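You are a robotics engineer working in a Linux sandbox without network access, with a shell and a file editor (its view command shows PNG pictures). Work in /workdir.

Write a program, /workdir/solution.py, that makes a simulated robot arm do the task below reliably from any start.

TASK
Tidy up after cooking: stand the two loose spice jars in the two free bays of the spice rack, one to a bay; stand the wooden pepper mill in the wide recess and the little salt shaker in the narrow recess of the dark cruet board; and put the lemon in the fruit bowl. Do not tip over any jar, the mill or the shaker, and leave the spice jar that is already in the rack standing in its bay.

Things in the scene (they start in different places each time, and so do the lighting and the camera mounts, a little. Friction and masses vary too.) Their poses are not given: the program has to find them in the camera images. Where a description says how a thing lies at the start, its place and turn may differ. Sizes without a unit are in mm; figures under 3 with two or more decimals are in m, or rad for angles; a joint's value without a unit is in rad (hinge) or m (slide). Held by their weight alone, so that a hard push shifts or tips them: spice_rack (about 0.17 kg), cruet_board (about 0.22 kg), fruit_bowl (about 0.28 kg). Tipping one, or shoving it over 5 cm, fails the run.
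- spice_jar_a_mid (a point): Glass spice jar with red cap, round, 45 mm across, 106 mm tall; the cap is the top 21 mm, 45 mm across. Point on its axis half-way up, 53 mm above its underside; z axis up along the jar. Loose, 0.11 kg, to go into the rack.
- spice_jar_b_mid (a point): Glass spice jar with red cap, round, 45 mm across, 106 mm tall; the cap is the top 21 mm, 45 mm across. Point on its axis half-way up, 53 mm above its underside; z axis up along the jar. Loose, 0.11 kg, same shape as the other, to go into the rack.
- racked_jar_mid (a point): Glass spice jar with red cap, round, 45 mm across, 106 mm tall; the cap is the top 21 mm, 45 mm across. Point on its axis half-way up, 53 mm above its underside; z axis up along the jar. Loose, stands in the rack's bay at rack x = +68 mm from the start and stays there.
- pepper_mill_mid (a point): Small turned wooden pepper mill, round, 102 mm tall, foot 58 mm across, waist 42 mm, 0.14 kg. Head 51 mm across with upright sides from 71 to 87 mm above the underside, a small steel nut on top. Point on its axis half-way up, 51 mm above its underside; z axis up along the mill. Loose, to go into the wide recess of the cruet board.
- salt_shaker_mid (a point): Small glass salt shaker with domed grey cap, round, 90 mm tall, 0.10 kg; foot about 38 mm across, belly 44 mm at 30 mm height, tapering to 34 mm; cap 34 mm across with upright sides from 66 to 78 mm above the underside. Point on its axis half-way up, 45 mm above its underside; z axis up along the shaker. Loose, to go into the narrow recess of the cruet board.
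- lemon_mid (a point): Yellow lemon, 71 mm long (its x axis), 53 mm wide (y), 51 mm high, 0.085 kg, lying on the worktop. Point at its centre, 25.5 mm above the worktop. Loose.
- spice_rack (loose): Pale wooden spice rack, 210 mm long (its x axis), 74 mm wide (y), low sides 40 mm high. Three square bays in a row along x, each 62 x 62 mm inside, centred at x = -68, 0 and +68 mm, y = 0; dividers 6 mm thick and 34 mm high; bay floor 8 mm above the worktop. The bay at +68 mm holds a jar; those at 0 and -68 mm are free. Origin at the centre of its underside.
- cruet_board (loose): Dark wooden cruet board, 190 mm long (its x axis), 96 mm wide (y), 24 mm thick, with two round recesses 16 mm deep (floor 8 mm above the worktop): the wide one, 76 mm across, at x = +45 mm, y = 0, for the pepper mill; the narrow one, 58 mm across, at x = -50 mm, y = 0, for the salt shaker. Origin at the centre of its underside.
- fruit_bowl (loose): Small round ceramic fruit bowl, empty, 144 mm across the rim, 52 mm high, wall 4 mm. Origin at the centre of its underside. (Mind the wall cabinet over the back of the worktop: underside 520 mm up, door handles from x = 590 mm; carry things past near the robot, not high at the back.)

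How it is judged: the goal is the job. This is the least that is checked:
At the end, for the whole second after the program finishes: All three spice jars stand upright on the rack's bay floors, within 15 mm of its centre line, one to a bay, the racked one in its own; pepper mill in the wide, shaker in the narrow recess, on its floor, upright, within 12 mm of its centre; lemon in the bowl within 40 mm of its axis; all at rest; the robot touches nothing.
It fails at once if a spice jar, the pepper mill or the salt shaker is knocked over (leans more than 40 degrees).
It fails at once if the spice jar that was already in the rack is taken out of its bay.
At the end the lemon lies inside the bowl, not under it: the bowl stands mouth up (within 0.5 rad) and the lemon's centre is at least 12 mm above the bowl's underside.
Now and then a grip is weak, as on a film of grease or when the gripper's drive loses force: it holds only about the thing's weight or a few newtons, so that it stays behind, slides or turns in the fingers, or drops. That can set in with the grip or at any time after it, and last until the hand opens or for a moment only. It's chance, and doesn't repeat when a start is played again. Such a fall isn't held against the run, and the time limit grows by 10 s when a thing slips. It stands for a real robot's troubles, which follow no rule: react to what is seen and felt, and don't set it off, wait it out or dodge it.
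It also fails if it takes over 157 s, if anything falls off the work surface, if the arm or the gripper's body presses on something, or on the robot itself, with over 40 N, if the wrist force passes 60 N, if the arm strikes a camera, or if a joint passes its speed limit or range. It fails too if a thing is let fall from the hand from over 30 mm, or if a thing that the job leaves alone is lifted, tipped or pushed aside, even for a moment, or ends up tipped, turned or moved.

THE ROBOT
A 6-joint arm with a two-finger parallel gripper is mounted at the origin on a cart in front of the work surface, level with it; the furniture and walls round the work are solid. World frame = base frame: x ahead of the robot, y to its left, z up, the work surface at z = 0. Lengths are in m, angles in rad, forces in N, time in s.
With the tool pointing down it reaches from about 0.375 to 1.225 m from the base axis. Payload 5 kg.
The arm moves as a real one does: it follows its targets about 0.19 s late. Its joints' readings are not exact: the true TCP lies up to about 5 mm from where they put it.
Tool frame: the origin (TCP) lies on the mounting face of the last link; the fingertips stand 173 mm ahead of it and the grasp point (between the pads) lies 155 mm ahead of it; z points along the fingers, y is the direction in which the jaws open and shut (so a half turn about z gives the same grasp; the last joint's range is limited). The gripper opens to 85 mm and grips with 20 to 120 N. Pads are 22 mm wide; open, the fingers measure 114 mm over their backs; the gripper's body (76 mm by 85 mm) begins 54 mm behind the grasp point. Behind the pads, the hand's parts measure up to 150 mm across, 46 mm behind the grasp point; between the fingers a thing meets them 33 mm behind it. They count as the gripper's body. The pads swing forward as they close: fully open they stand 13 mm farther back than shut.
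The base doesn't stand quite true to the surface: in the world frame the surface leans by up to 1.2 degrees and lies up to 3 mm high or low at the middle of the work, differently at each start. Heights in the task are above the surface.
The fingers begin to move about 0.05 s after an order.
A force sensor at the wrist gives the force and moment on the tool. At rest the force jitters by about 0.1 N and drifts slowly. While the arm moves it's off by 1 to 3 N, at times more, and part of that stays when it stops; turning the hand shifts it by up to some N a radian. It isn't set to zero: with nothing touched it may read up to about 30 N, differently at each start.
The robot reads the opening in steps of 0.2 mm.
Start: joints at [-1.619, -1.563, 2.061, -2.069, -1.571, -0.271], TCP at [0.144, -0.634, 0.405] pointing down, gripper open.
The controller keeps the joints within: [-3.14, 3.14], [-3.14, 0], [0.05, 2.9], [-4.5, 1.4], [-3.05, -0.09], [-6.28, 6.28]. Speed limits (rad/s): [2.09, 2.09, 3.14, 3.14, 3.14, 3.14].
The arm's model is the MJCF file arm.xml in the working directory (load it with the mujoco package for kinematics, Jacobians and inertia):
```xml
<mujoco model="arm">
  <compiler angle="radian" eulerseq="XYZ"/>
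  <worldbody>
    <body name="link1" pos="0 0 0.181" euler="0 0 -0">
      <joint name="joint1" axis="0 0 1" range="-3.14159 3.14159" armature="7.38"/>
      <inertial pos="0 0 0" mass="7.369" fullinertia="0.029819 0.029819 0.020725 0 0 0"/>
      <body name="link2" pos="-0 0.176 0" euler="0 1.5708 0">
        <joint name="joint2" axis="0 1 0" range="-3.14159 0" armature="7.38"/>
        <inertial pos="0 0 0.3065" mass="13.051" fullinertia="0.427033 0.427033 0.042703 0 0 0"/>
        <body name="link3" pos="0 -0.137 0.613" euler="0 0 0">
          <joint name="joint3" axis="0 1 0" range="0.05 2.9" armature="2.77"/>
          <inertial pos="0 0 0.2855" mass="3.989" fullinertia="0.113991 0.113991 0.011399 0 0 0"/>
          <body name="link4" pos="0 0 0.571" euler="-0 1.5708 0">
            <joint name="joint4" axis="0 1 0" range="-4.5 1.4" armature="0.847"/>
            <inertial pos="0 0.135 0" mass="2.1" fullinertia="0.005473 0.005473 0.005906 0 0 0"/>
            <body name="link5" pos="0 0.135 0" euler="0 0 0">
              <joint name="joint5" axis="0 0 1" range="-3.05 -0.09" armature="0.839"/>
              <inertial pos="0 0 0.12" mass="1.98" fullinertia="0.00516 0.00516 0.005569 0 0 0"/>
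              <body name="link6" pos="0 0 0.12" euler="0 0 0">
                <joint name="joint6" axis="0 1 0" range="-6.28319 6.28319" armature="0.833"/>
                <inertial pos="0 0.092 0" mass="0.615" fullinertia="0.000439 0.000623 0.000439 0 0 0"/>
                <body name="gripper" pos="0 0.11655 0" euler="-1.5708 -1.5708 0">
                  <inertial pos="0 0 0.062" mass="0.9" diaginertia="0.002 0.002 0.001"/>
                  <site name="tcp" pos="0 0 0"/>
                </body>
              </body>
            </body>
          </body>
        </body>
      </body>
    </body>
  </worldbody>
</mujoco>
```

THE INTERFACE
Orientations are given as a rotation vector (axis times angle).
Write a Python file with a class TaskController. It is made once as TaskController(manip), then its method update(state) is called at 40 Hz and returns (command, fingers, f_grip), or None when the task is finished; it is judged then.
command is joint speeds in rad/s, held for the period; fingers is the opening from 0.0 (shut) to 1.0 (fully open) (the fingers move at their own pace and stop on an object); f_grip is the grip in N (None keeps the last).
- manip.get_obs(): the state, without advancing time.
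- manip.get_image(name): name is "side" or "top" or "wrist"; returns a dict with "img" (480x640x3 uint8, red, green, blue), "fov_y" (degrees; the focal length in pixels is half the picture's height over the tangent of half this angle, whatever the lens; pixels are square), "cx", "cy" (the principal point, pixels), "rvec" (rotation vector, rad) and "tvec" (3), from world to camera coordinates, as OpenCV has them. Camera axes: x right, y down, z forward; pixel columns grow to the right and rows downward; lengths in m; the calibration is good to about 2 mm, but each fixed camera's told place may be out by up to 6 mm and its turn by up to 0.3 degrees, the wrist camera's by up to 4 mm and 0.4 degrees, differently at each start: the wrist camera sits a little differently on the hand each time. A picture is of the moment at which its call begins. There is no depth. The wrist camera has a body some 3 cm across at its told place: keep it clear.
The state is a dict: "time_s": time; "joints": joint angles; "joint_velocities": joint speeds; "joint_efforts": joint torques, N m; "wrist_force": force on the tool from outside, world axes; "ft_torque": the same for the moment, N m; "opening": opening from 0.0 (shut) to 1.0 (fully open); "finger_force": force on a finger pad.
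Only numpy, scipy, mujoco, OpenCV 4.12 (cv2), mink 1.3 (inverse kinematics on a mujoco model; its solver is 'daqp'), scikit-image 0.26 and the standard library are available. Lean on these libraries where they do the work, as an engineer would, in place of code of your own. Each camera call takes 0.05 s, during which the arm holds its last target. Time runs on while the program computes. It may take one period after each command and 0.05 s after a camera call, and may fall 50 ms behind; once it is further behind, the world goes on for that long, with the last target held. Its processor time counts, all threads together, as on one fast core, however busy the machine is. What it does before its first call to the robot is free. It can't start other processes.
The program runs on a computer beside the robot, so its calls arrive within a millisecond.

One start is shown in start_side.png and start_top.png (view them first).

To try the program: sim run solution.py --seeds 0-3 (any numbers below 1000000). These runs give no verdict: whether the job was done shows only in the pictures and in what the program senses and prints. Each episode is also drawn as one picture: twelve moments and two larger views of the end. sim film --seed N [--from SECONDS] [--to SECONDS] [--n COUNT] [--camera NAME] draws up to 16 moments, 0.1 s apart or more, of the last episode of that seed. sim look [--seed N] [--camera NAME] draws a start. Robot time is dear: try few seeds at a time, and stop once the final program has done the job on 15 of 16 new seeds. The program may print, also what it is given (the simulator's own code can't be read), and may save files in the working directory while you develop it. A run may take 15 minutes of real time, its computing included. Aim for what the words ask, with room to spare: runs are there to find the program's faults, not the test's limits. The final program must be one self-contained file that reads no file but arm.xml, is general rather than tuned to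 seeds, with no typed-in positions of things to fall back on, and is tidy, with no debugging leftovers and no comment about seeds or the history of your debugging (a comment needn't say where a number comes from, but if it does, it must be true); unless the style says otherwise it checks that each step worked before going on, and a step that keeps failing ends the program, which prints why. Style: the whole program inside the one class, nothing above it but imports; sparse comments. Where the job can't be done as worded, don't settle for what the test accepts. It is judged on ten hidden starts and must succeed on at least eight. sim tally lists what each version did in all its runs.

View /workdir/start_side.png

View /workdir/start_top.png

```bash
cd /workdir; ls -la; sim --help; sim run --help; sim look --help; sim film --help; nproc; python -V
```

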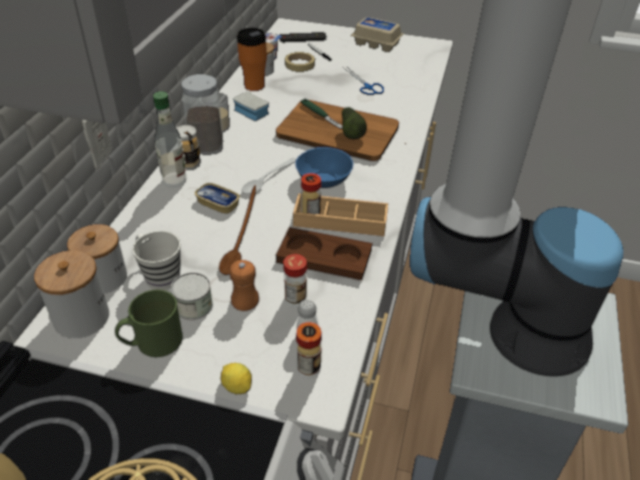

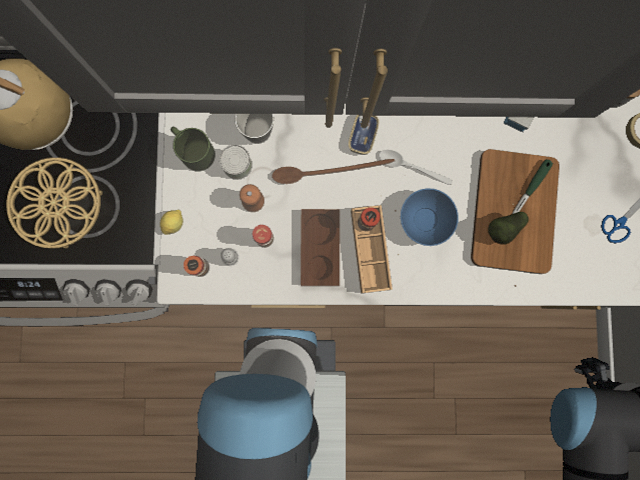

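```text
total 848
drwxr-xr-x  3 agent agent   4096 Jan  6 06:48 .
drwxr-xr-x 23 root  root    4096 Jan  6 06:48 ..
-rw-r--r--  1 agent agent   1911 Jan  1  1970 arm.xml
drwxr-xr-x  2 agent agent   4096 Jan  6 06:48 pics
-rw-r--r--  1 agent agent 374289 Jan  1  1970 start_side.png
-rw-r--r--  1 agent agent 474932 Jan  1  1970 start_top.png
usage: sim [-h] {run,look,film,tally} ...

positional arguments:
  {run,look,film,tally}

options:
  -h, --help            show this help message and exit
usage: sim run [-h] [--seeds SEEDS] [--film] program

positional arguments:
  program

options:
  -h, --help     show this help message and exit
  --seeds SEEDS
  --film
usage: sim look [-h] [--seed SEED] [--camera CAMERA]

options:
  -h, --help       show this help message and exit
  --seed SEED
  --camera CAMERA
usage: sim film [-h] [--seed SEED] [--from START] [--to STOP] [--n N]
                [--camera CAMERA]

options:
  -h, --help       show this help message and exit
  --seed SEED
  --from START
  --to STOP
  --n N
  --camera CAMERA
4
Python 3.13.15
```

```bash
cd /workdir; for s in 0 1 2 3 4 5 6 7; do sim look --seed $s --camera top; done; sim look --seed 1; sim look --seed 1 --camera wrist; ls pics; sim tally
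```

```text
picture: /workdir/pics/look_1.png
picture: /workdir/pics/look_2.png
picture: /workdir/pics/look_3.png
picture: /workdir/pics/look_4.png
picture: /workdir/pics/look_5.png
picture: /workdir/pics/look_6.png
picture: /workdir/pics/look_7.png
picture: /workdir/pics/look_8.png
picture: /workdir/pics/look_9.png
picture: /workdir/pics/look_10.png
look_1.png
look_10.png
look_2.png
look_3.png
look_4.png
look_5.png
look_6.png
look_7.png
look_8.png
look_9.png
no runs yet
```

```bash
cd /workdir; python -c "
import cv2,numpy as np
ims=[cv2.imread(f'pics/look_{i}.png') for i in range(1,11)]
print([i.shape for i in ims])
c=[cv2.resize(i[80:340,110:530],None,fx=2,fy=2,interpolation=cv2.INTER_CUBIC) for i in ims[:8]]
cv2.imwrite('m.png',np.vstack([np.hstack(c[k:k+2]) for k in (0,2)]))
cv2.imwrite('m2.png',np.vstack([np.hstack(c[k:k+2]) for k in (4,6)]))
"
```

View /workdir/m.png

View /workdir/m2.png

View /workdir/pics/look_10.png

```text
[(480, 640, 3), (480, 640, 3), (480, 640, 3), (480, 640, 3), (480, 640, 3), (480, 640, 3), (480, 640, 3), (480, 640, 3), (480, 640, 3), (480, 640, 3)]
```

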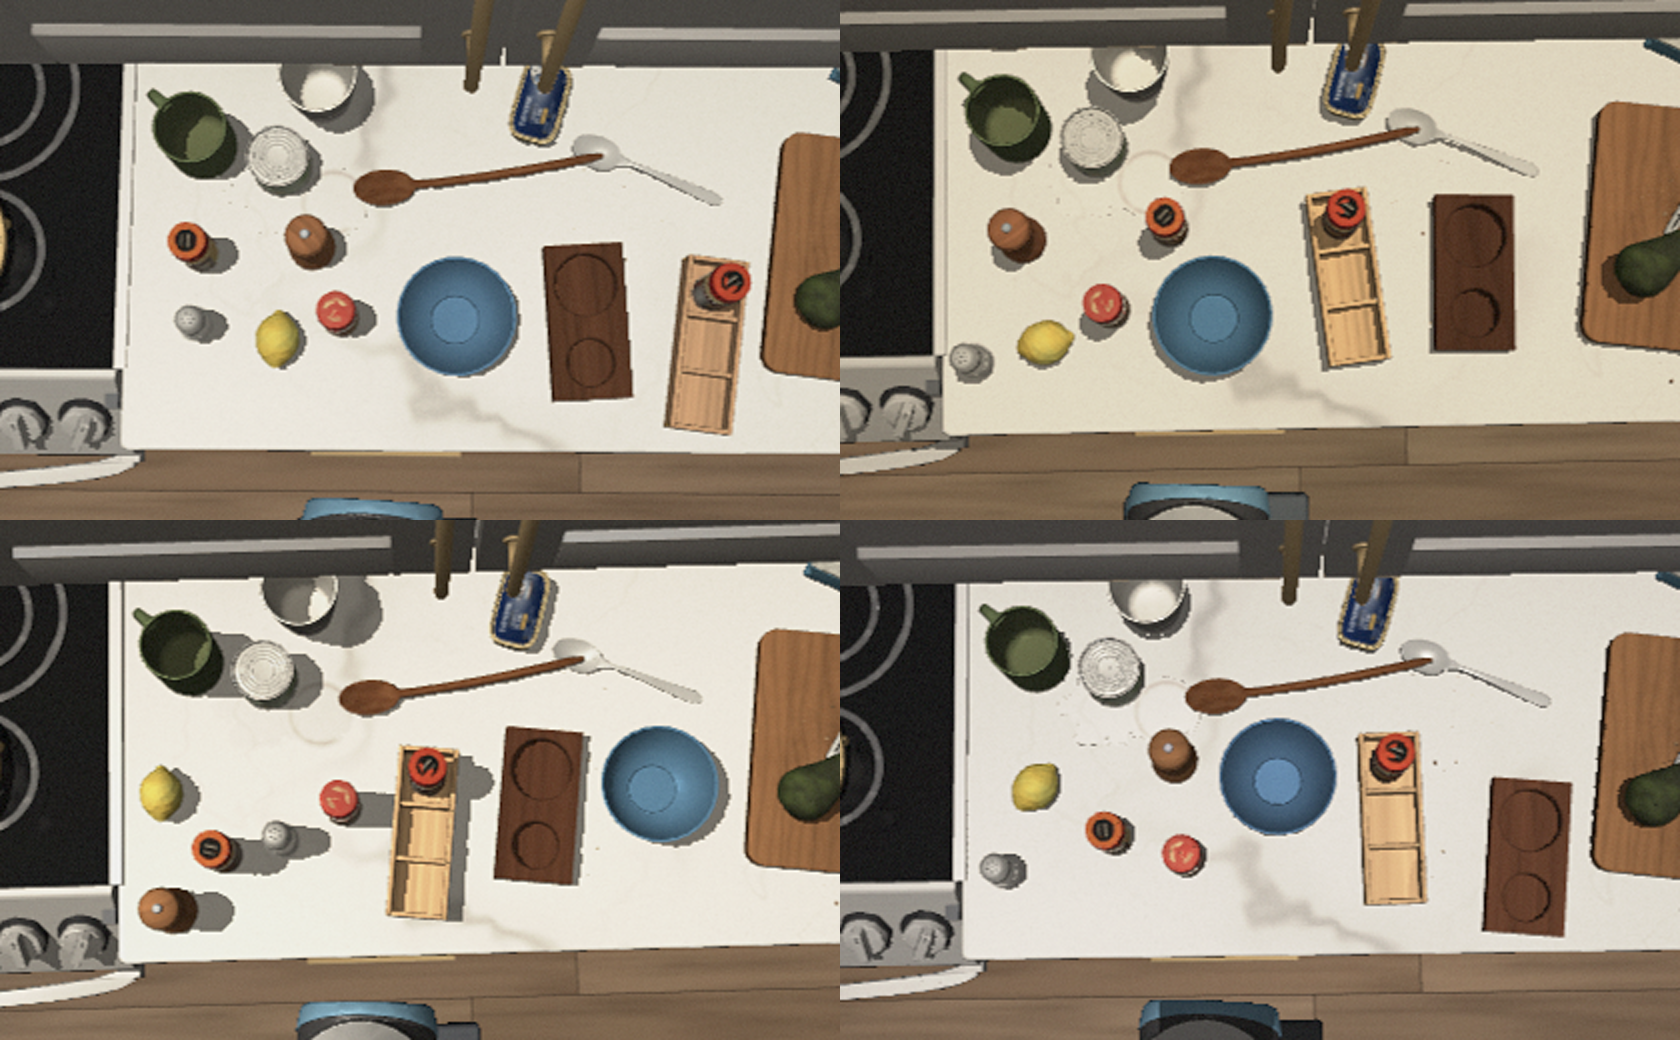

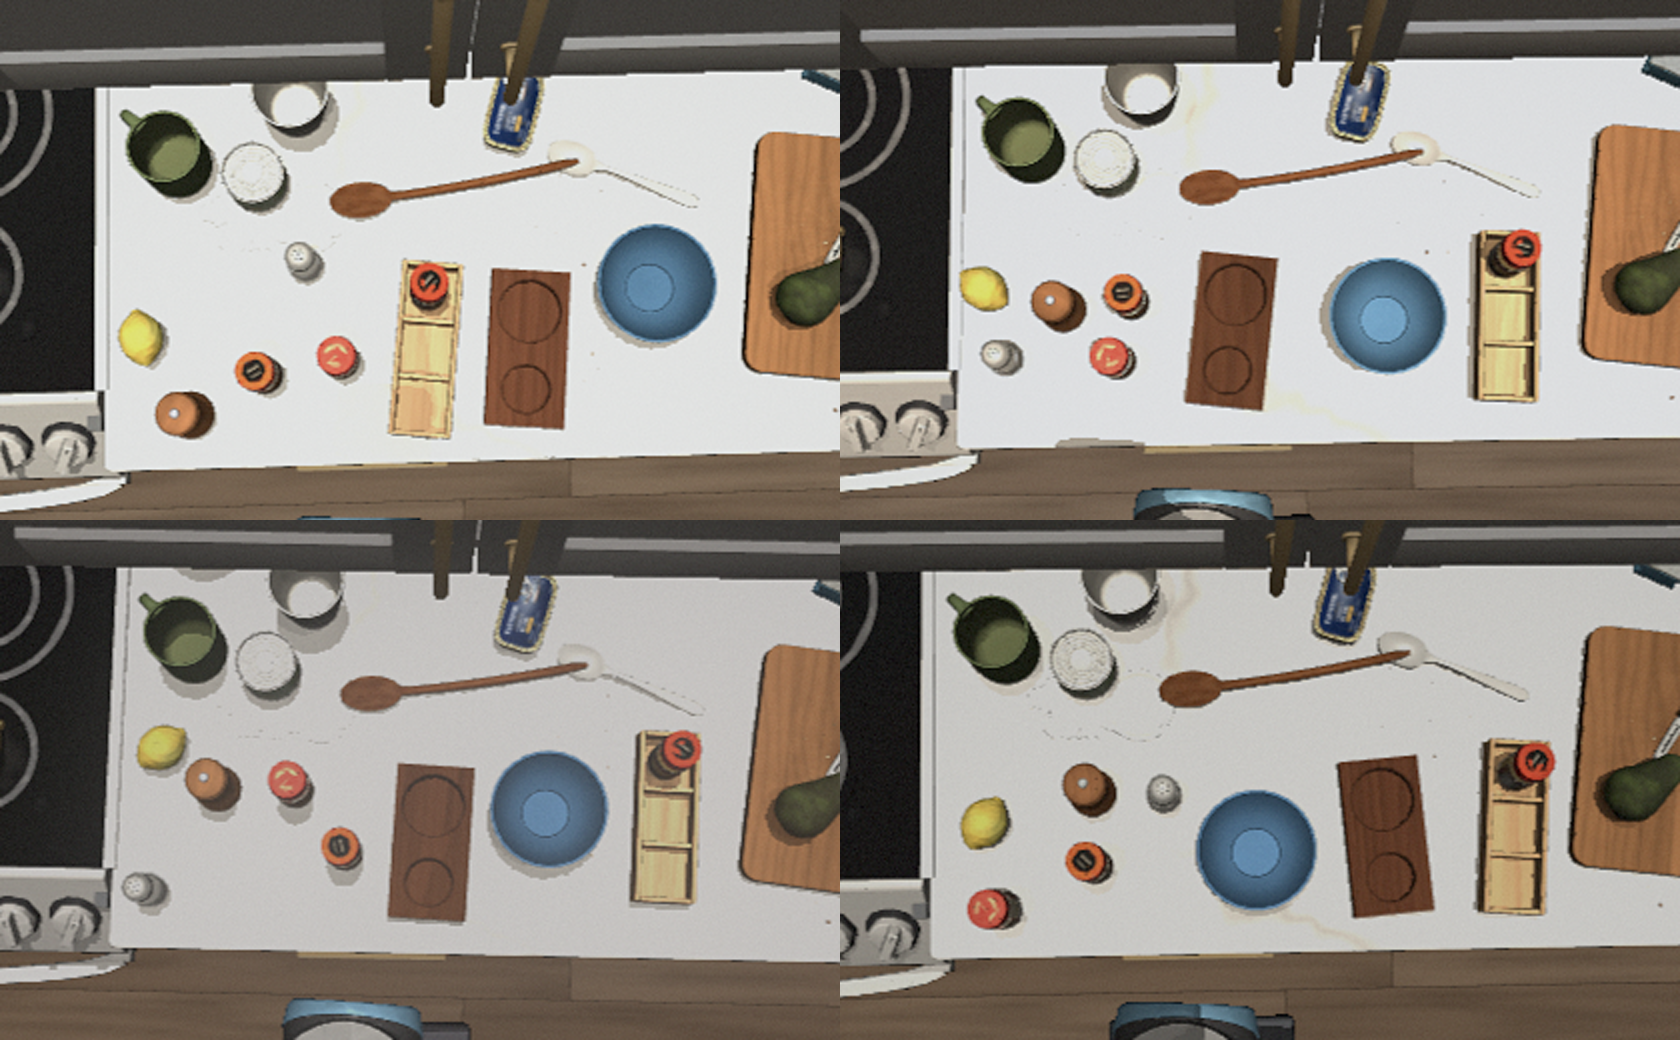

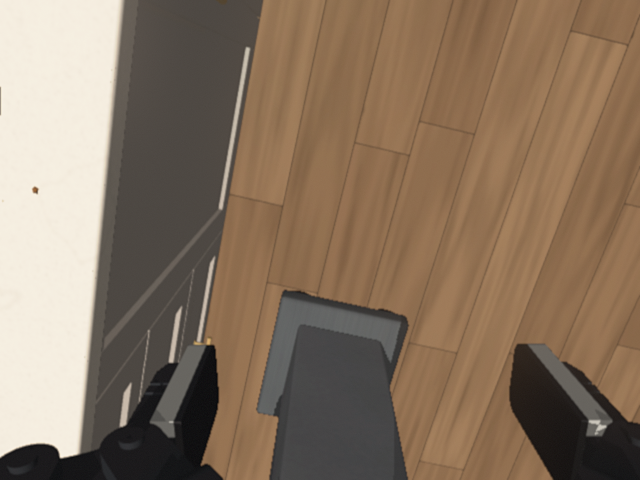

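```bash
cd /workdir; mkdir -p data; cat > grab.py <<'E'
import pickle, numpy as np, os, time
class TaskController:
    def __init__(s, manip): s.m=manip
    def update(s, st):
        d={n:s.m.get_image(n) for n in ('top','side','wrist')}
        d['st']=st
        k=len([f for f in os.listdir('data') if f.startswith('g')])
        tag='%.5f'%d['top']['tvec'][0]
        pickle.dump(d,open(f'data/g_{tag}.pkl','wb'))
        print(tag, st, {n:{k:v for k,v in d[n].items() if k!='img'} for n in ('top','side','wrist')})
        return None
E
time sim run grab.py --seeds 0-7; ls data
```

```text
seed 0: ran (1.45 s)
  peaks (forces smoothed over 0.04 s; joint_speed as a share of its limit): {'wrist_N': 0.03, 'joint_speed': 0.0}
  printed:
    -0.05779 {'time_s': 0.0, 'joints': array([-1.61900935, -1.56330507,  2.06121796, -2.06879656, -1.57079956,
           -0.27102458]), 'joint_velocities': array([ 0.00150209, -0.00101359, -0.00338641, -0.00120656, -0.00226848,
           -0.00024159]), 'joint_efforts': array([-2.62486260e-01, -4.13521915e+01, -4.15605792e+01, -4.19253465e+00,
           -5.60860176e-03,  2.62466068e-02]), 'wrist_force': array([  7.40538085,  14.42469768, -24.17358729]), 'ft_torque': array([ 0.49956479, -0.01800128,  0.14277914]), 'finger_force': 0.0, 'opening': 0.9995316159250585} {'top': {'fov_y': 46.4556522737951, 'cx': 319.03738844234226, 'cy': 238.33038625352, 'rvec': array([ 2.1674986 , -2.1627501 ,  0.09918674]), 'tvec': array([-0.05778701,  0.47788778,  1.33715702])}, 'side': {'fov_y': 41.522652210786276, 'cx': 318.8401871737156, 'cy': 244.08125698725954, 'rvec': array([ 0.36486809, -2.73797763,  1.22116155]), 'tvec': array([0.41454378, 0.18344096, 1.21904433])}, 'wrist': {'fov_y': 50.833177031866974, 'cx': 318.67522331493336, 'cy': 245.03999047399176, 'rvec': array([-0.34096673,  3.05039753,  0.47460864]), 'tvec': array([0.01507779, 0.57967518, 0.57650527])}}
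seed 1: ran (1.45 s)
  peaks (forces smoothed over 0.04 s; joint_speed as a share of its limit): {'wrist_N': 0.03, 'joint_speed': 0.0}
  printed:
    -0.06559 {'time_s': 0.0, 'joints': array([-1.61899792, -1.56329457,  2.06120199, -2.06880781, -1.57079632,
           -0.2709943 ]), 'joint_velocities': array([-0.00083594,  0.00053382, -0.00294604,  0.00023144,  0.00378739,
            0.00274635]), 'joint_efforts': array([  0.85010301, -42.40142399, -41.23059077,  -4.15543718,
             0.09871215,   0.06103952]), 'wrist_force': array([  2.20099837, -13.61490865,  -6.22980142]), 'ft_torque': array([ 0.0368879 , -0.01523771,  0.05311016]), 'finger_force': 0.0, 'opening': 0.9995316159250585} {'top': {'fov_y': 46.4556522737951, 'cx': 319.03738844234226, 'cy': 238.33038625352, 'rvec': array([ 2.17339433, -2.21501901,  0.07389319]), 'tvec': array([-0.06558816,  0.44595585,  1.34750205])}, 'side': {'fov_y': 41.522652210786276, 'cx': 318.8401871737156, 'cy': 244.08125698725954, 'rvec': array([ 0.35751824, -2.76845843,  1.22858347]), 'tvec': array([0.41348487, 0.18181663, 1.24683766])}, 'wrist': {'fov_y': 50.833177031866974, 'cx': 318.67522331493336, 'cy': 245.03999047399176, 'rvec': array([-0.34096676,  3.05039744,  0.47460866]), 'tvec': array([0.01508169, 0.57967565, 0.57650518])}}
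seed 2: ran (1.45 s)
  peaks (forces smoothed over 0.04 s; joint_speed as a share of its limit): {'wrist_N': 0.04, 'joint_speed': 0.0}
  printed:
    -0.05501 {'time_s': 0.0, 'joints': array([-1.61898258, -1.56329418,  2.06120944, -2.06879756, -1.57080867,
           -0.2709852 ]), 'joint_velocities': array([-0.00057651, -0.00129581,  0.00147311,  0.00142022,  0.00184881,
           -0.0028134 ]), 'joint_efforts': array([-5.17965081e-01, -4.12757719e+01, -4.16280504e+01, -4.19984242e+00,
           -7.29462639e-03, -4.71853605e-02]), 'wrist_force': array([ -0.55196861,  -5.30041781, -20.70877256]), 'ft_torque': array([ 0.08319978, -0.31893803,  0.08008452]), 'finger_force': 0.0, 'opening': 0.9995316159250585} {'top': {'fov_y': 46.4556522737951, 'cx': 319.03738844234226, 'cy': 238.33038625352, 'rvec': array([ 2.12776377, -2.19322548,  0.08998984]), 'tvec': array([-0.05501109,  0.46367109,  1.35975192])}, 'side': {'fov_y': 41.522652210786276, 'cx': 318.8401871737156, 'cy': 244.08125698725954, 'rvec': array([ 0.35868561, -2.74155492,  1.18704746]), 'tvec': array([0.44700523, 0.17223672, 1.22313653])}, 'wrist': {'fov_y': 50.833177031866974, 'cx': 318.67522331493336, 'cy': 245.03999047399176, 'rvec': array([-0.34096657,  3.05039751,  0.47460862]), 'tvec': array([0.01508508, 0.57967391, 0.57650503])}}
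seed 3: ran (1.45 s)
  peaks (forces smoothed over 0.04 s; joint_speed as a share of its limit): {'wrist_N': 0.03, 'joint_speed': 0.0}
  printed:
    -0.06379 {'time_s': 0.0, 'joints': array([-1.61899357, -1.5632962 ,  2.0611978 , -2.06879869, -1.57078086,
           -0.27100033]), 'joint_velocities': array([-0.00187971,  0.00148548,  0.00095056,  0.00137653, -0.00062013,
           -0.00171322]), 'joint_efforts': array([-1.03579368e+00, -4.19115776e+01, -4.14728675e+01, -4.11069430e+00,
           -1.07294174e-02, -9.28774053e-03]), 'wrist_force': array([ 6.76701414, -0.10406703,  0.48183381]), 'ft_torque': array([-0.0088801 , -0.08634106,  0.05808239]), 'finger_force': 0.0, 'opening': 0.9995316159250585} {'top': {'fov_y': 46.4556522737951, 'cx': 319.03738844234226, 'cy': 238.33038625352, 'rvec': array([ 2.1497371 , -2.17754789,  0.10307796]), 'tvec': array([-0.06378675,  0.45771532,  1.34974255])}, 'side': {'fov_y': 41.522652210786276, 'cx': 318.8401871737156, 'cy': 244.08125698725954, 'rvec': array([ 0.4389716 , -2.72773599,  1.20446697]), 'tvec': array([0.42142788, 0.18327212, 1.21495851])}, 'wrist': {'fov_y': 50.833177031866974, 'cx': 318.67522331493336, 'cy': 245.03999047399176, 'rvec': array([-0.34096667,  3.0503974 ,  0.4746084 ]), 'tvec': array([0.0150797 , 0.57967592, 0.57650519])}}
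seed 4: ran (1.45 s)
  peaks (forces smoothed over 0.04 s; joint_speed as a share of its limit): {'wrist_N': 0.03, 'joint_speed': 0.0}
  printed:
    -0.06302 {'time_s': 0.0, 'joints': array([-1.61899522, -1.56329408,  2.06120617, -2.06878962, -1.5707938 ,
           -0.27100103]), 'joint_velocities': array([-0.00022638,  0.00093996, -0.00132046, -0.0009005 , -0.0020122 ,
            0.00052796]), 'joint_efforts': array([ 6.88459062e-01, -4.26751202e+01, -4.12339470e+01, -4.13604549e+00,
           -3.64032701e-02, -3.57855379e-02]), 'wrist_force': array([-16.75441174,  -1.33138908,  -5.10814633]), 'ft_torque': array([-0.07981933,  0.4642662 ,  0.14817593]), 'finger_force': 0.0, 'opening': 0.9995316159250585} {'top': {'fov_y': 46.4556522737951, 'cx': 319.03738844234226, 'cy': 238.33038625352, 'rvec': array([ 2.14404313, -2.21449702,  0.11185908]), 'tvec': array([-0.06301905,  0.48457008,  1.33209758])}, 'side': {'fov_y': 41.522652210786276, 'cx': 318.8401871737156, 'cy': 244.08125698725954, 'rvec': array([ 0.44591495, -2.74074677,  1.24961374]), 'tvec': array([0.42202736, 0.22094967, 1.23784375])}, 'wrist': {'fov_y': 50.833177031866974, 'cx': 318.67522331493336, 'cy': 245.03999047399176, 'rvec': array([-0.34096625,  3.05039748,  0.47460859]), 'tvec': array([0.01508239, 0.57967589, 0.57650517])}}
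seed 5: ran (1.45 s)
  peaks (forces smoothed over 0.04 s; joint_speed as a share of its limit): {'wrist_N': 0.03, 'joint_speed': 0.0}
  printed:
    -0.06300 {'time_s': 0.0, 'joints': array([-1.61899296, -1.56330622,  2.06120318, -2.06881621, -1.57079182,
           -0.27101549]), 'joint_velocities': array([ 0.00125724,  0.00375508, -0.00222465, -0.00292885,  0.00162123,
           -0.00023527]), 'joint_efforts': array([-4.56512053e-01, -4.12131230e+01, -4.17769471e+01, -4.14992956e+00,
           -7.50649627e-02,  3.04115106e-02]), 'wrist_force': array([  3.38052665, -16.99532179,  -3.29429322]), 'ft_torque': array([-1.14538056, -0.11833229, -0.56958813]), 'finger_force': 0.0, 'opening': 0.9995316159250585} {'top': {'fov_y': 46.4556522737951, 'cx': 319.03738844234226, 'cy': 238.33038625352, 'rvec': array([ 2.1363943 , -2.1809786 ,  0.10212282]), 'tvec': array([-0.06300315,  0.4685408 ,  1.35463562])}, 'side': {'fov_y': 41.522652210786276, 'cx': 318.8401871737156, 'cy': 244.08125698725954, 'rvec': array([ 0.33363039, -2.76702439,  1.17743912]), 'tvec': array([0.42978812, 0.15427564, 1.2232163 ])}, 'wrist': {'fov_y': 50.833177031866974, 'cx': 318.67522331493336, 'cy': 245.03999047399176, 'rvec': array([-0.34096665,  3.05039749,  0.47460849]), 'tvec': array([0.01508238, 0.57967387, 0.57650509])}}
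seed 6: ran (1.45 s)
  peaks (forces smoothed over 0.04 s; joint_speed as a share of its limit): {'wrist_N': 0.04, 'joint_speed': 0.0}
  printed:
    -0.08975 {'time_s': 0.0, 'joints': array([-1.61901052, -1.5633081 ,  2.06120271, -2.06880359, -1.57081255,
           -0.27098687]), 'joint_velocities': array([-0.00120834,  0.003218  ,  0.00011611, -0.00201025, -0.00076142,
            0.00094091]), 'joint_efforts': array([ 5.58468437e-01, -4.21700958e+01, -4.13773607e+01, -4.08901409e+00,
            9.07207343e-02,  2.90726143e-02]), 'wrist_force': array([-7.60876534, 19.13487367,  2.14589606]), 'ft_torque': array([ 0.59775363,  0.28969585, -0.49574209]), 'finger_force': 0.0, 'opening': 0.9995316159250585} {'top': {'fov_y': 46.4556522737951, 'cx': 319.03738844234226, 'cy': 238.33038625352, 'rvec': array([ 2.20207092, -2.15088674,  0.08045852]), 'tvec': array([-0.08974896,  0.4547809 ,  1.37054455])}, 'side': {'fov_y': 41.522652210786276, 'cx': 318.8401871737156, 'cy': 244.08125698725954, 'rvec': array([ 0.41182943, -2.76359185,  1.19143353]), 'tvec': array([0.42346264, 0.17858149, 1.23685505])}, 'wrist': {'fov_y': 50.833177031866974, 'cx': 318.67522331493336, 'cy': 245.03999047399176, 'rvec': array([-0.34096611,  3.05039755,  0.47460856]), 'tvec': array([0.0150812 , 0.57967607, 0.57650508])}}
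seed 7: ran (1.45 s)
  peaks (forces smoothed over 0.04 s; joint_speed as a share of its limit): {'wrist_N': 0.04, 'joint_speed': 0.0}
  printed:
    -0.08635 {'time_s': 0.0, 'joints': array([-1.61900617, -1.5632937 ,  2.06120024, -2.06882063, -1.57079378,
           -0.27101172]), 'joint_velocities': array([-1.63914076e-03,  7.76449121e-07,  5.64099652e-04,  1.45105304e-04,
            2.57680936e-03, -2.07664492e-03]), 'joint_efforts': array([ -0.86138633, -41.05964575, -41.74133366,  -4.05512218,
            -0.06911562,  -0.09098045]), 'wrist_force': array([  4.0094836 , -13.45010209,   1.51213375]), 'ft_torque': array([-0.31667144, -0.10991735, -0.11752058]), 'finger_force': 0.0, 'opening': 0.9995316159250585} {'top': {'fov_y': 46.4556522737951, 'cx': 319.03738844234226, 'cy': 238.33038625352, 'rvec': array([ 2.16186362, -2.19556863,  0.11262813]), 'tvec': array([-0.08635413,  0.45530025,  1.33032495])}, 'side': {'fov_y': 41.522652210786276, 'cx': 318.8401871737156, 'cy': 244.08125698725954, 'rvec': array([ 0.42370706, -2.73423042,  1.21207036]), 'tvec': array([0.41326813, 0.1997092 , 1.19482195])}, 'wrist': {'fov_y': 50.833177031866974, 'cx': 318.67522331493336, 'cy': 245.03999047399176, 'rvec': array([-0.34096683,  3.05039738,  0.47460881]), 'tvec': array([0.01508508, 0.57967791, 0.57650511])}}
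8 run
g_-0.05501.pkl
g_-0.05779.pkl
g_-0.06300.pkl
g_-0.06302.pkl
g_-0.06379.pkl
g_-0.06559.pkl
g_-0.08635.pkl
g_-0.08975.pkl

real	0m15.144s
user	0m0.048s
sys	0m0.012s
```

```bash
cd /workdir; i=0; for t in -0.05779 -0.06559 -0.05501 -0.06379 -0.06302 -0.06300 -0.08975 -0.08635; do mv data/g_$t.pkl data/s$i.pkl; i=$((i+1)); done
cat > a.py <<'E'
import pickle,numpy as np,cv2,mujoco
np.set_printoptions(precision=4,suppress=True)
m=mujoco.MjModel.from_xml_path('arm.xml');dd=mujoco.MjData(m)
out=[]
for i in range(8):
    d=pickle.load(open(f'data/s{i}.pkl','rb'))
    for n in ('top','side','wrist'):
        c=d[n];R=cv2.Rodrigues(c['rvec'])[0];p=-R.T@c['tvec']
        if i<2:print(n,p,R[2])
    dd.qpos[:]=d['st']['joints'];mujoco.mj_forward(m,dd)
    Rt=dd.site_xmat[0].reshape(3,3);pt=dd.site_xpos[0]
    if i<1: print(Rt,pt);print('cam in tool',Rt.T@(p-pt));print(Rt.T@R.T)
    c=d['top'];R=cv2.Rodrigues(c['rvec'])[0];f=240/np.tan(np.radians(c['fov_y']/2))
    X,Y=np.meshgrid(np.arange(.85,.30,-.001),np.arange(.45,-.55,-.001),indexing='ij')
    P=np.stack([X,Y,0*X],-1)@R.T+c['tvec']
    o=cv2.remap(c['img'],(P[...,0]/P[...,2]*f+c['cx']).astype('f'),(P[...,1]/P[...,2]*f+c['cy']).astype('f'),cv2.INTER_CUBIC)
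    for k in range(50,550,100):cv2.line(o,(0,k),(1000,k),(0,255,0));cv2.putText(o,'%.1f'%(.85-k/1000),(0,k),0,.5,(255,0,0))
    for k in range(50,1000,100):cv2.line(o,(k,0),(k,1000),(0,255,0));cv2.putText(o,'%.1f'%(.45-k/1000),(k,15),0,.5,(255,0,0))
    out.append(o)
cv2.imwrite('m.png',np.vstack([np.hstack(out[:2]),np.hstack(out[2:4])])[...,::-1])
s=[pickle.load(open(f'data/s{i}.pkl','rb'))['side']['img'] for i in range(6)]
cv2.imwrite('m2.png',np.vstack([np.hstack(s[:3]),np.hstack(s[3:])])[...,::-1])
E
python a.py
```

View /workdir/m.png

View /workdir/m2.png

```text
top [ 0.3409 -0.0697  1.3779] [ 0.1008  0.0095 -0.9949]
side [0.1778 0.8651 0.9548] [ 0.2072 -0.7158 -0.6668]
wrist [ 0.1761 -0.706   0.373 ] [-0.0686  0.2961 -0.9527]
[[ 0.221  -0.9753 -0.    ]
 [-0.9753 -0.221  -0.0001]
 [ 0.0001  0.     -1.    ]] [ 0.1436 -0.6339  0.4047]
cam in tool [ 0.0775 -0.0157  0.0318]
[[ 0.0001 -0.9527 -0.3041]
 [ 1.     -0.0004  0.0015]
 [-0.0015 -0.3041  0.9527]]
top [ 0.3629 -0.0635  1.3723] [ 0.0601 -0.0077 -0.9982]
side [0.2111 0.8817 0.9678] [ 0.1774 -0.7191 -0.6719]
wrist [ 0.1761 -0.706   0.373 ] [-0.0686  0.2961 -0.9527]
```

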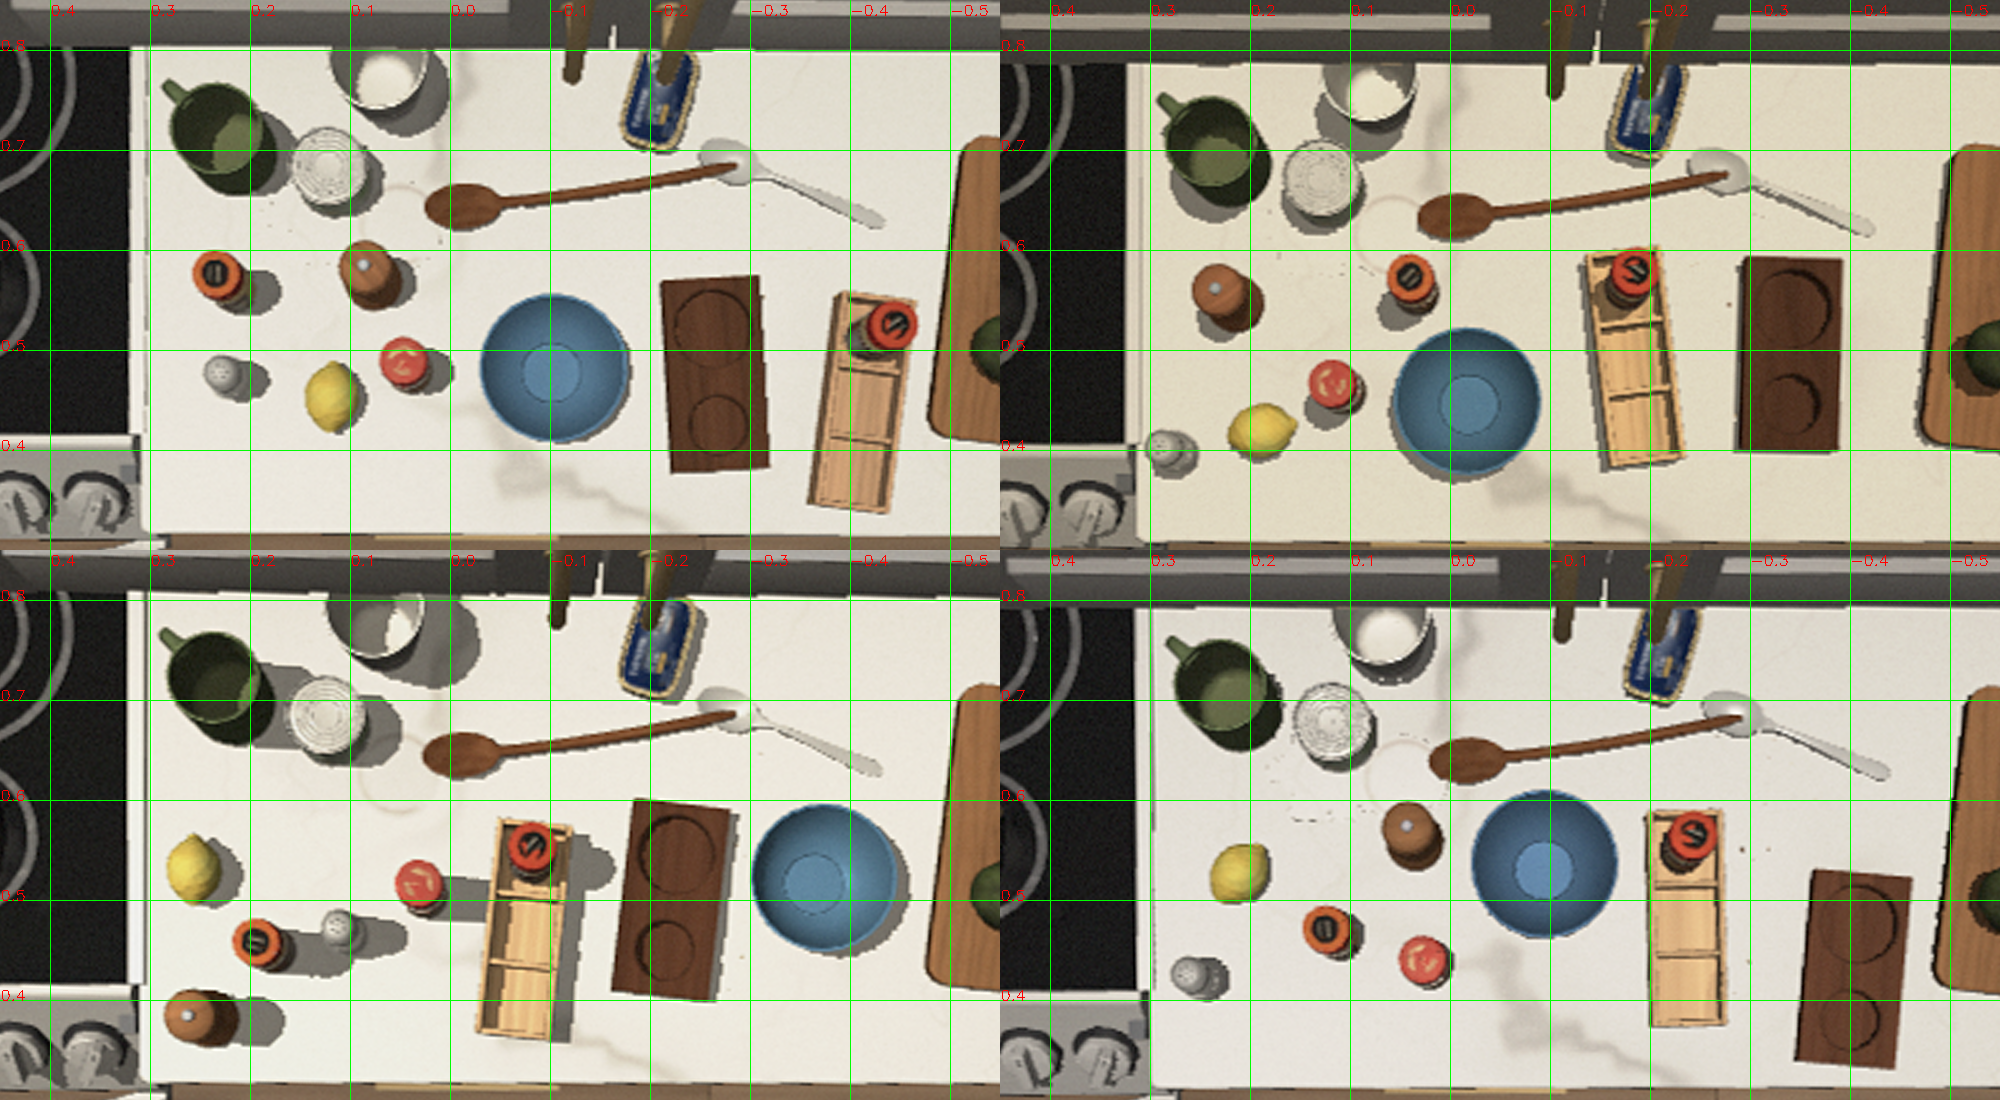

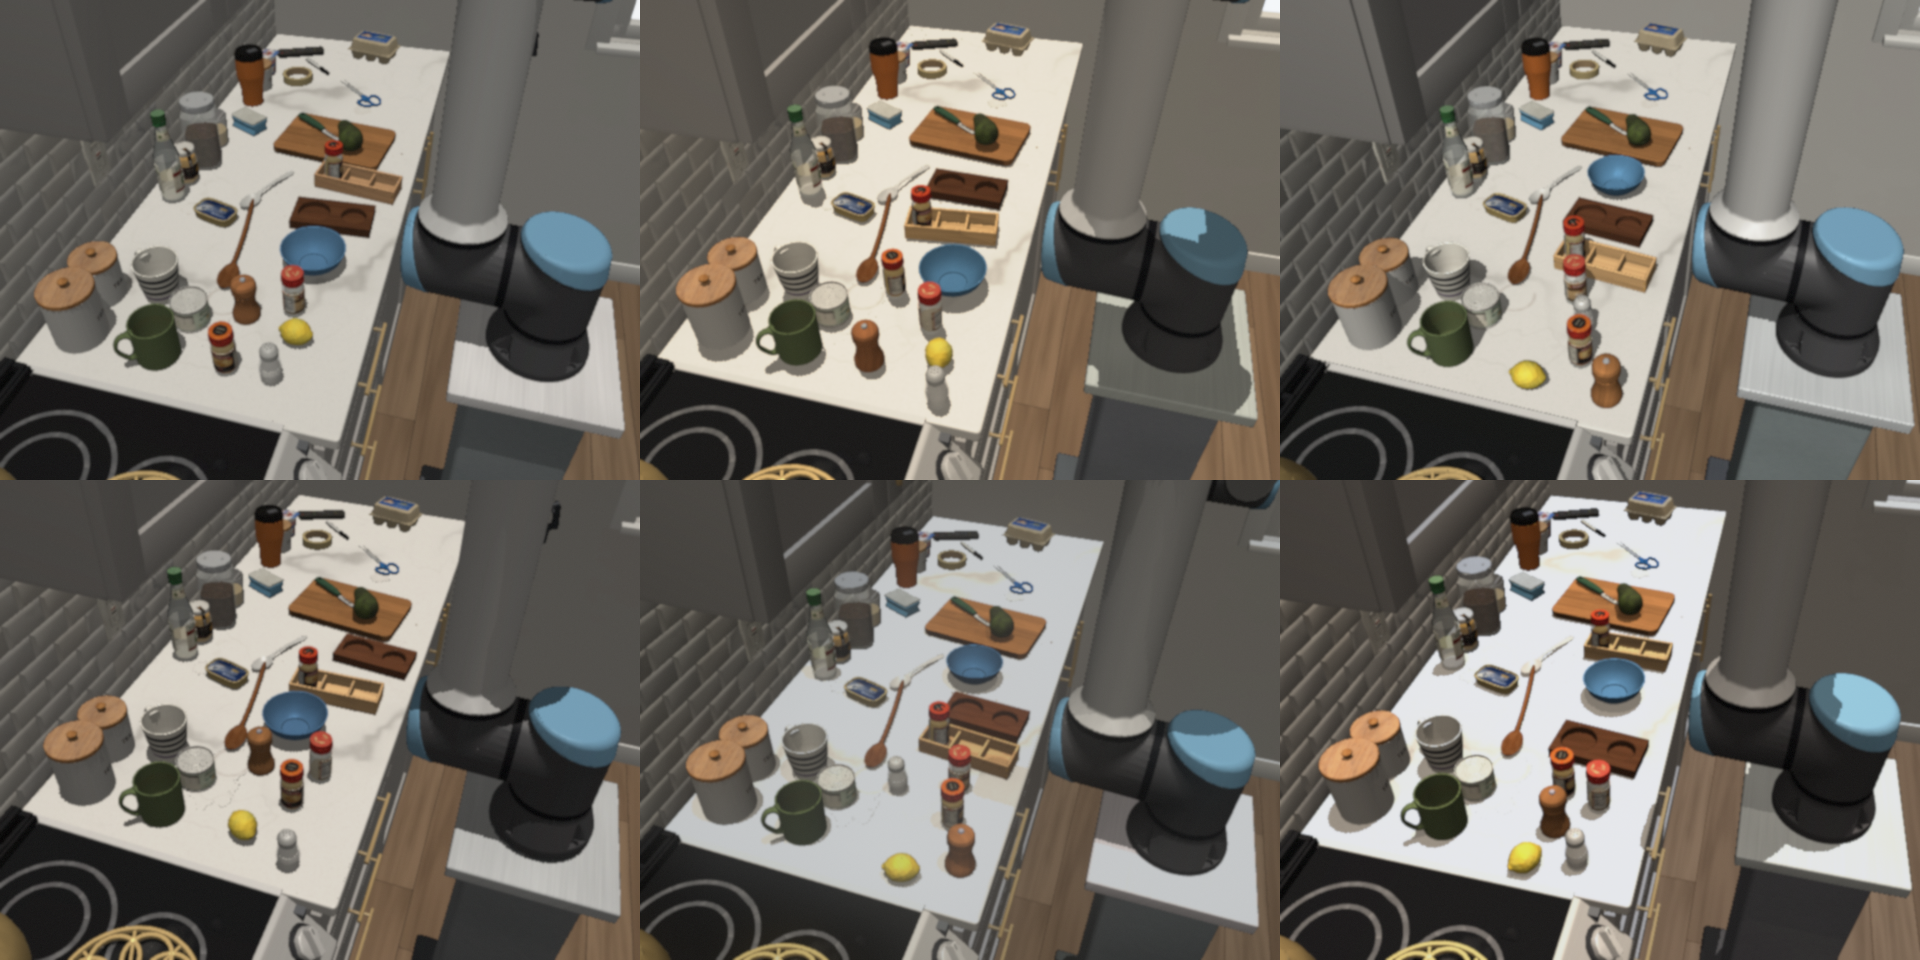

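```bash
cd /workdir; cat > survey.py <<'E'
import pickle, numpy as np, mujoco, mink
class TaskController:
    def __init__(s, manip):
        s.m=manip
        s.model=mujoco.MjModel.from_xml_path('arm.xml'); s.cfg=mink.Configuration(s.model)
        s.task=mink.FrameTask('tcp','site',1.0,0.5)
        s.g=s.run(); s.log=[]; s.shots=[]; s.q=None
    def update(s, st):
        s.st=st
        if s.q is None: s.q=st['joints'].copy()
        v=next(s.g,None)
        if v is None:
            pickle.dump((s.shots,s.log),open('data/w_%.5f.pkl'%s.shots[0]['tvec'][0],'wb')); return None
        s.log.append((dict(st),s.q.copy()))
        s.q=s.q+v*.025
        return v,1.0,40
    def ik(s,p):
        c,n=np.cos(p[3]),np.sin(p[3])
        R=np.array([[c,n,0],[n,-c,0],[0,0,-1.]])
        s.task.set_target(mink.SE3.from_rotation_and_translation(mink.SO3.from_matrix(R),p[:3]))
        s.cfg.update(s.q)
        for i in range(2): s.cfg.integrate_inplace(mink.solve_ik(s.cfg,[s.task],1,'daqp',1e-6),1)
        return s.cfg.q
    def move(s,p):
        p=np.array(p,float);d=p-s.p
        T=max(.5,1.875*np.linalg.norm(d[:3])/.5,1.875*abs(d[3])/2.2);n=int(T*40)+1
        for i in range(1,n+1):
            u=i/n;yield (s.ik(s.p+d*(10*u**3-15*u**4+6*u**5))-s.q)*40
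        s.p=p
        for i in range(20): yield np.zeros(6)
    def snap(s,n):
        st=s.m.get_obs();c=s.m.get_image(n);c['q']=st['joints'];c['name']=n;s.shots.append(c)
    def run(s):
        s.snap('top');s.snap('side')
        s.cfg.update(s.q);T=s.cfg.get_transform_frame_to_world('tcp','site');R=T.rotation().as_matrix()
        s.p=np.r_[T.translation(),np.arctan2(R[1,0],R[0,0])]
        for p in [(.47,-.35,.39,0),(.47,-.15,.39,0),(.47,.05,.39,0),(.47,.2,.39,0),(.47,.2,.39,-np.pi),(.47,.05,.39,-np.pi),(.47,-.15,.39,-np.pi),(.47,-.35,.39,-np.pi)]:
            yield from s.move(p); s.snap('wrist')
        s.snap('top');s.snap('side')
E
time sim run survey.py --seeds 0,2,4,6; ls data pics
```

```text
seed 0: ran (14.42 s)
  peaks (forces smoothed over 0.04 s; joint_speed as a share of its limit): {'wrist_N': 2.54, 'joint_speed': 0.68}
seed 2: ran (14.42 s)
  peaks (forces smoothed over 0.04 s; joint_speed as a share of its limit): {'wrist_N': 2.51, 'joint_speed': 0.68}
seed 4: ran (14.42 s)
  peaks (forces smoothed over 0.04 s; joint_speed as a share of its limit): {'wrist_N': 2.53, 'joint_speed': 0.68}
seed 6: ran (14.42 s)
  peaks (forces smoothed over 0.04 s; joint_speed as a share of its limit): {'wrist_N': 2.53, 'joint_speed': 0.68}
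seed 0 drawn, picture: /workdir/pics/film_12_0.png
seed 2 drawn, picture: /workdir/pics/film_12_2.png
seed 4 drawn, picture: /workdir/pics/film_12_4.png
seed 6 drawn, picture: /workdir/pics/film_12_6.png
4 run
data:
s0.pkl
s1.pkl
s2.pkl
s3.pkl
s4.pkl
s5.pkl
s6.pkl
s7.pkl
w_-0.05501.pkl
w_-0.05779.pkl
w_-0.06302.pkl
w_-0.08975.pkl

pics:
film_12_0.png
film_12_2.png
film_12_4.png
film_12_6.png
look_1.png
look_10.png
look_2.png
look_3.png
look_4.png
look_5.png
look_6.png
look_7.png
look_8.png
look_9.png

real	0m47.036s
user	0m0.054s
sys	0m0.011s
```

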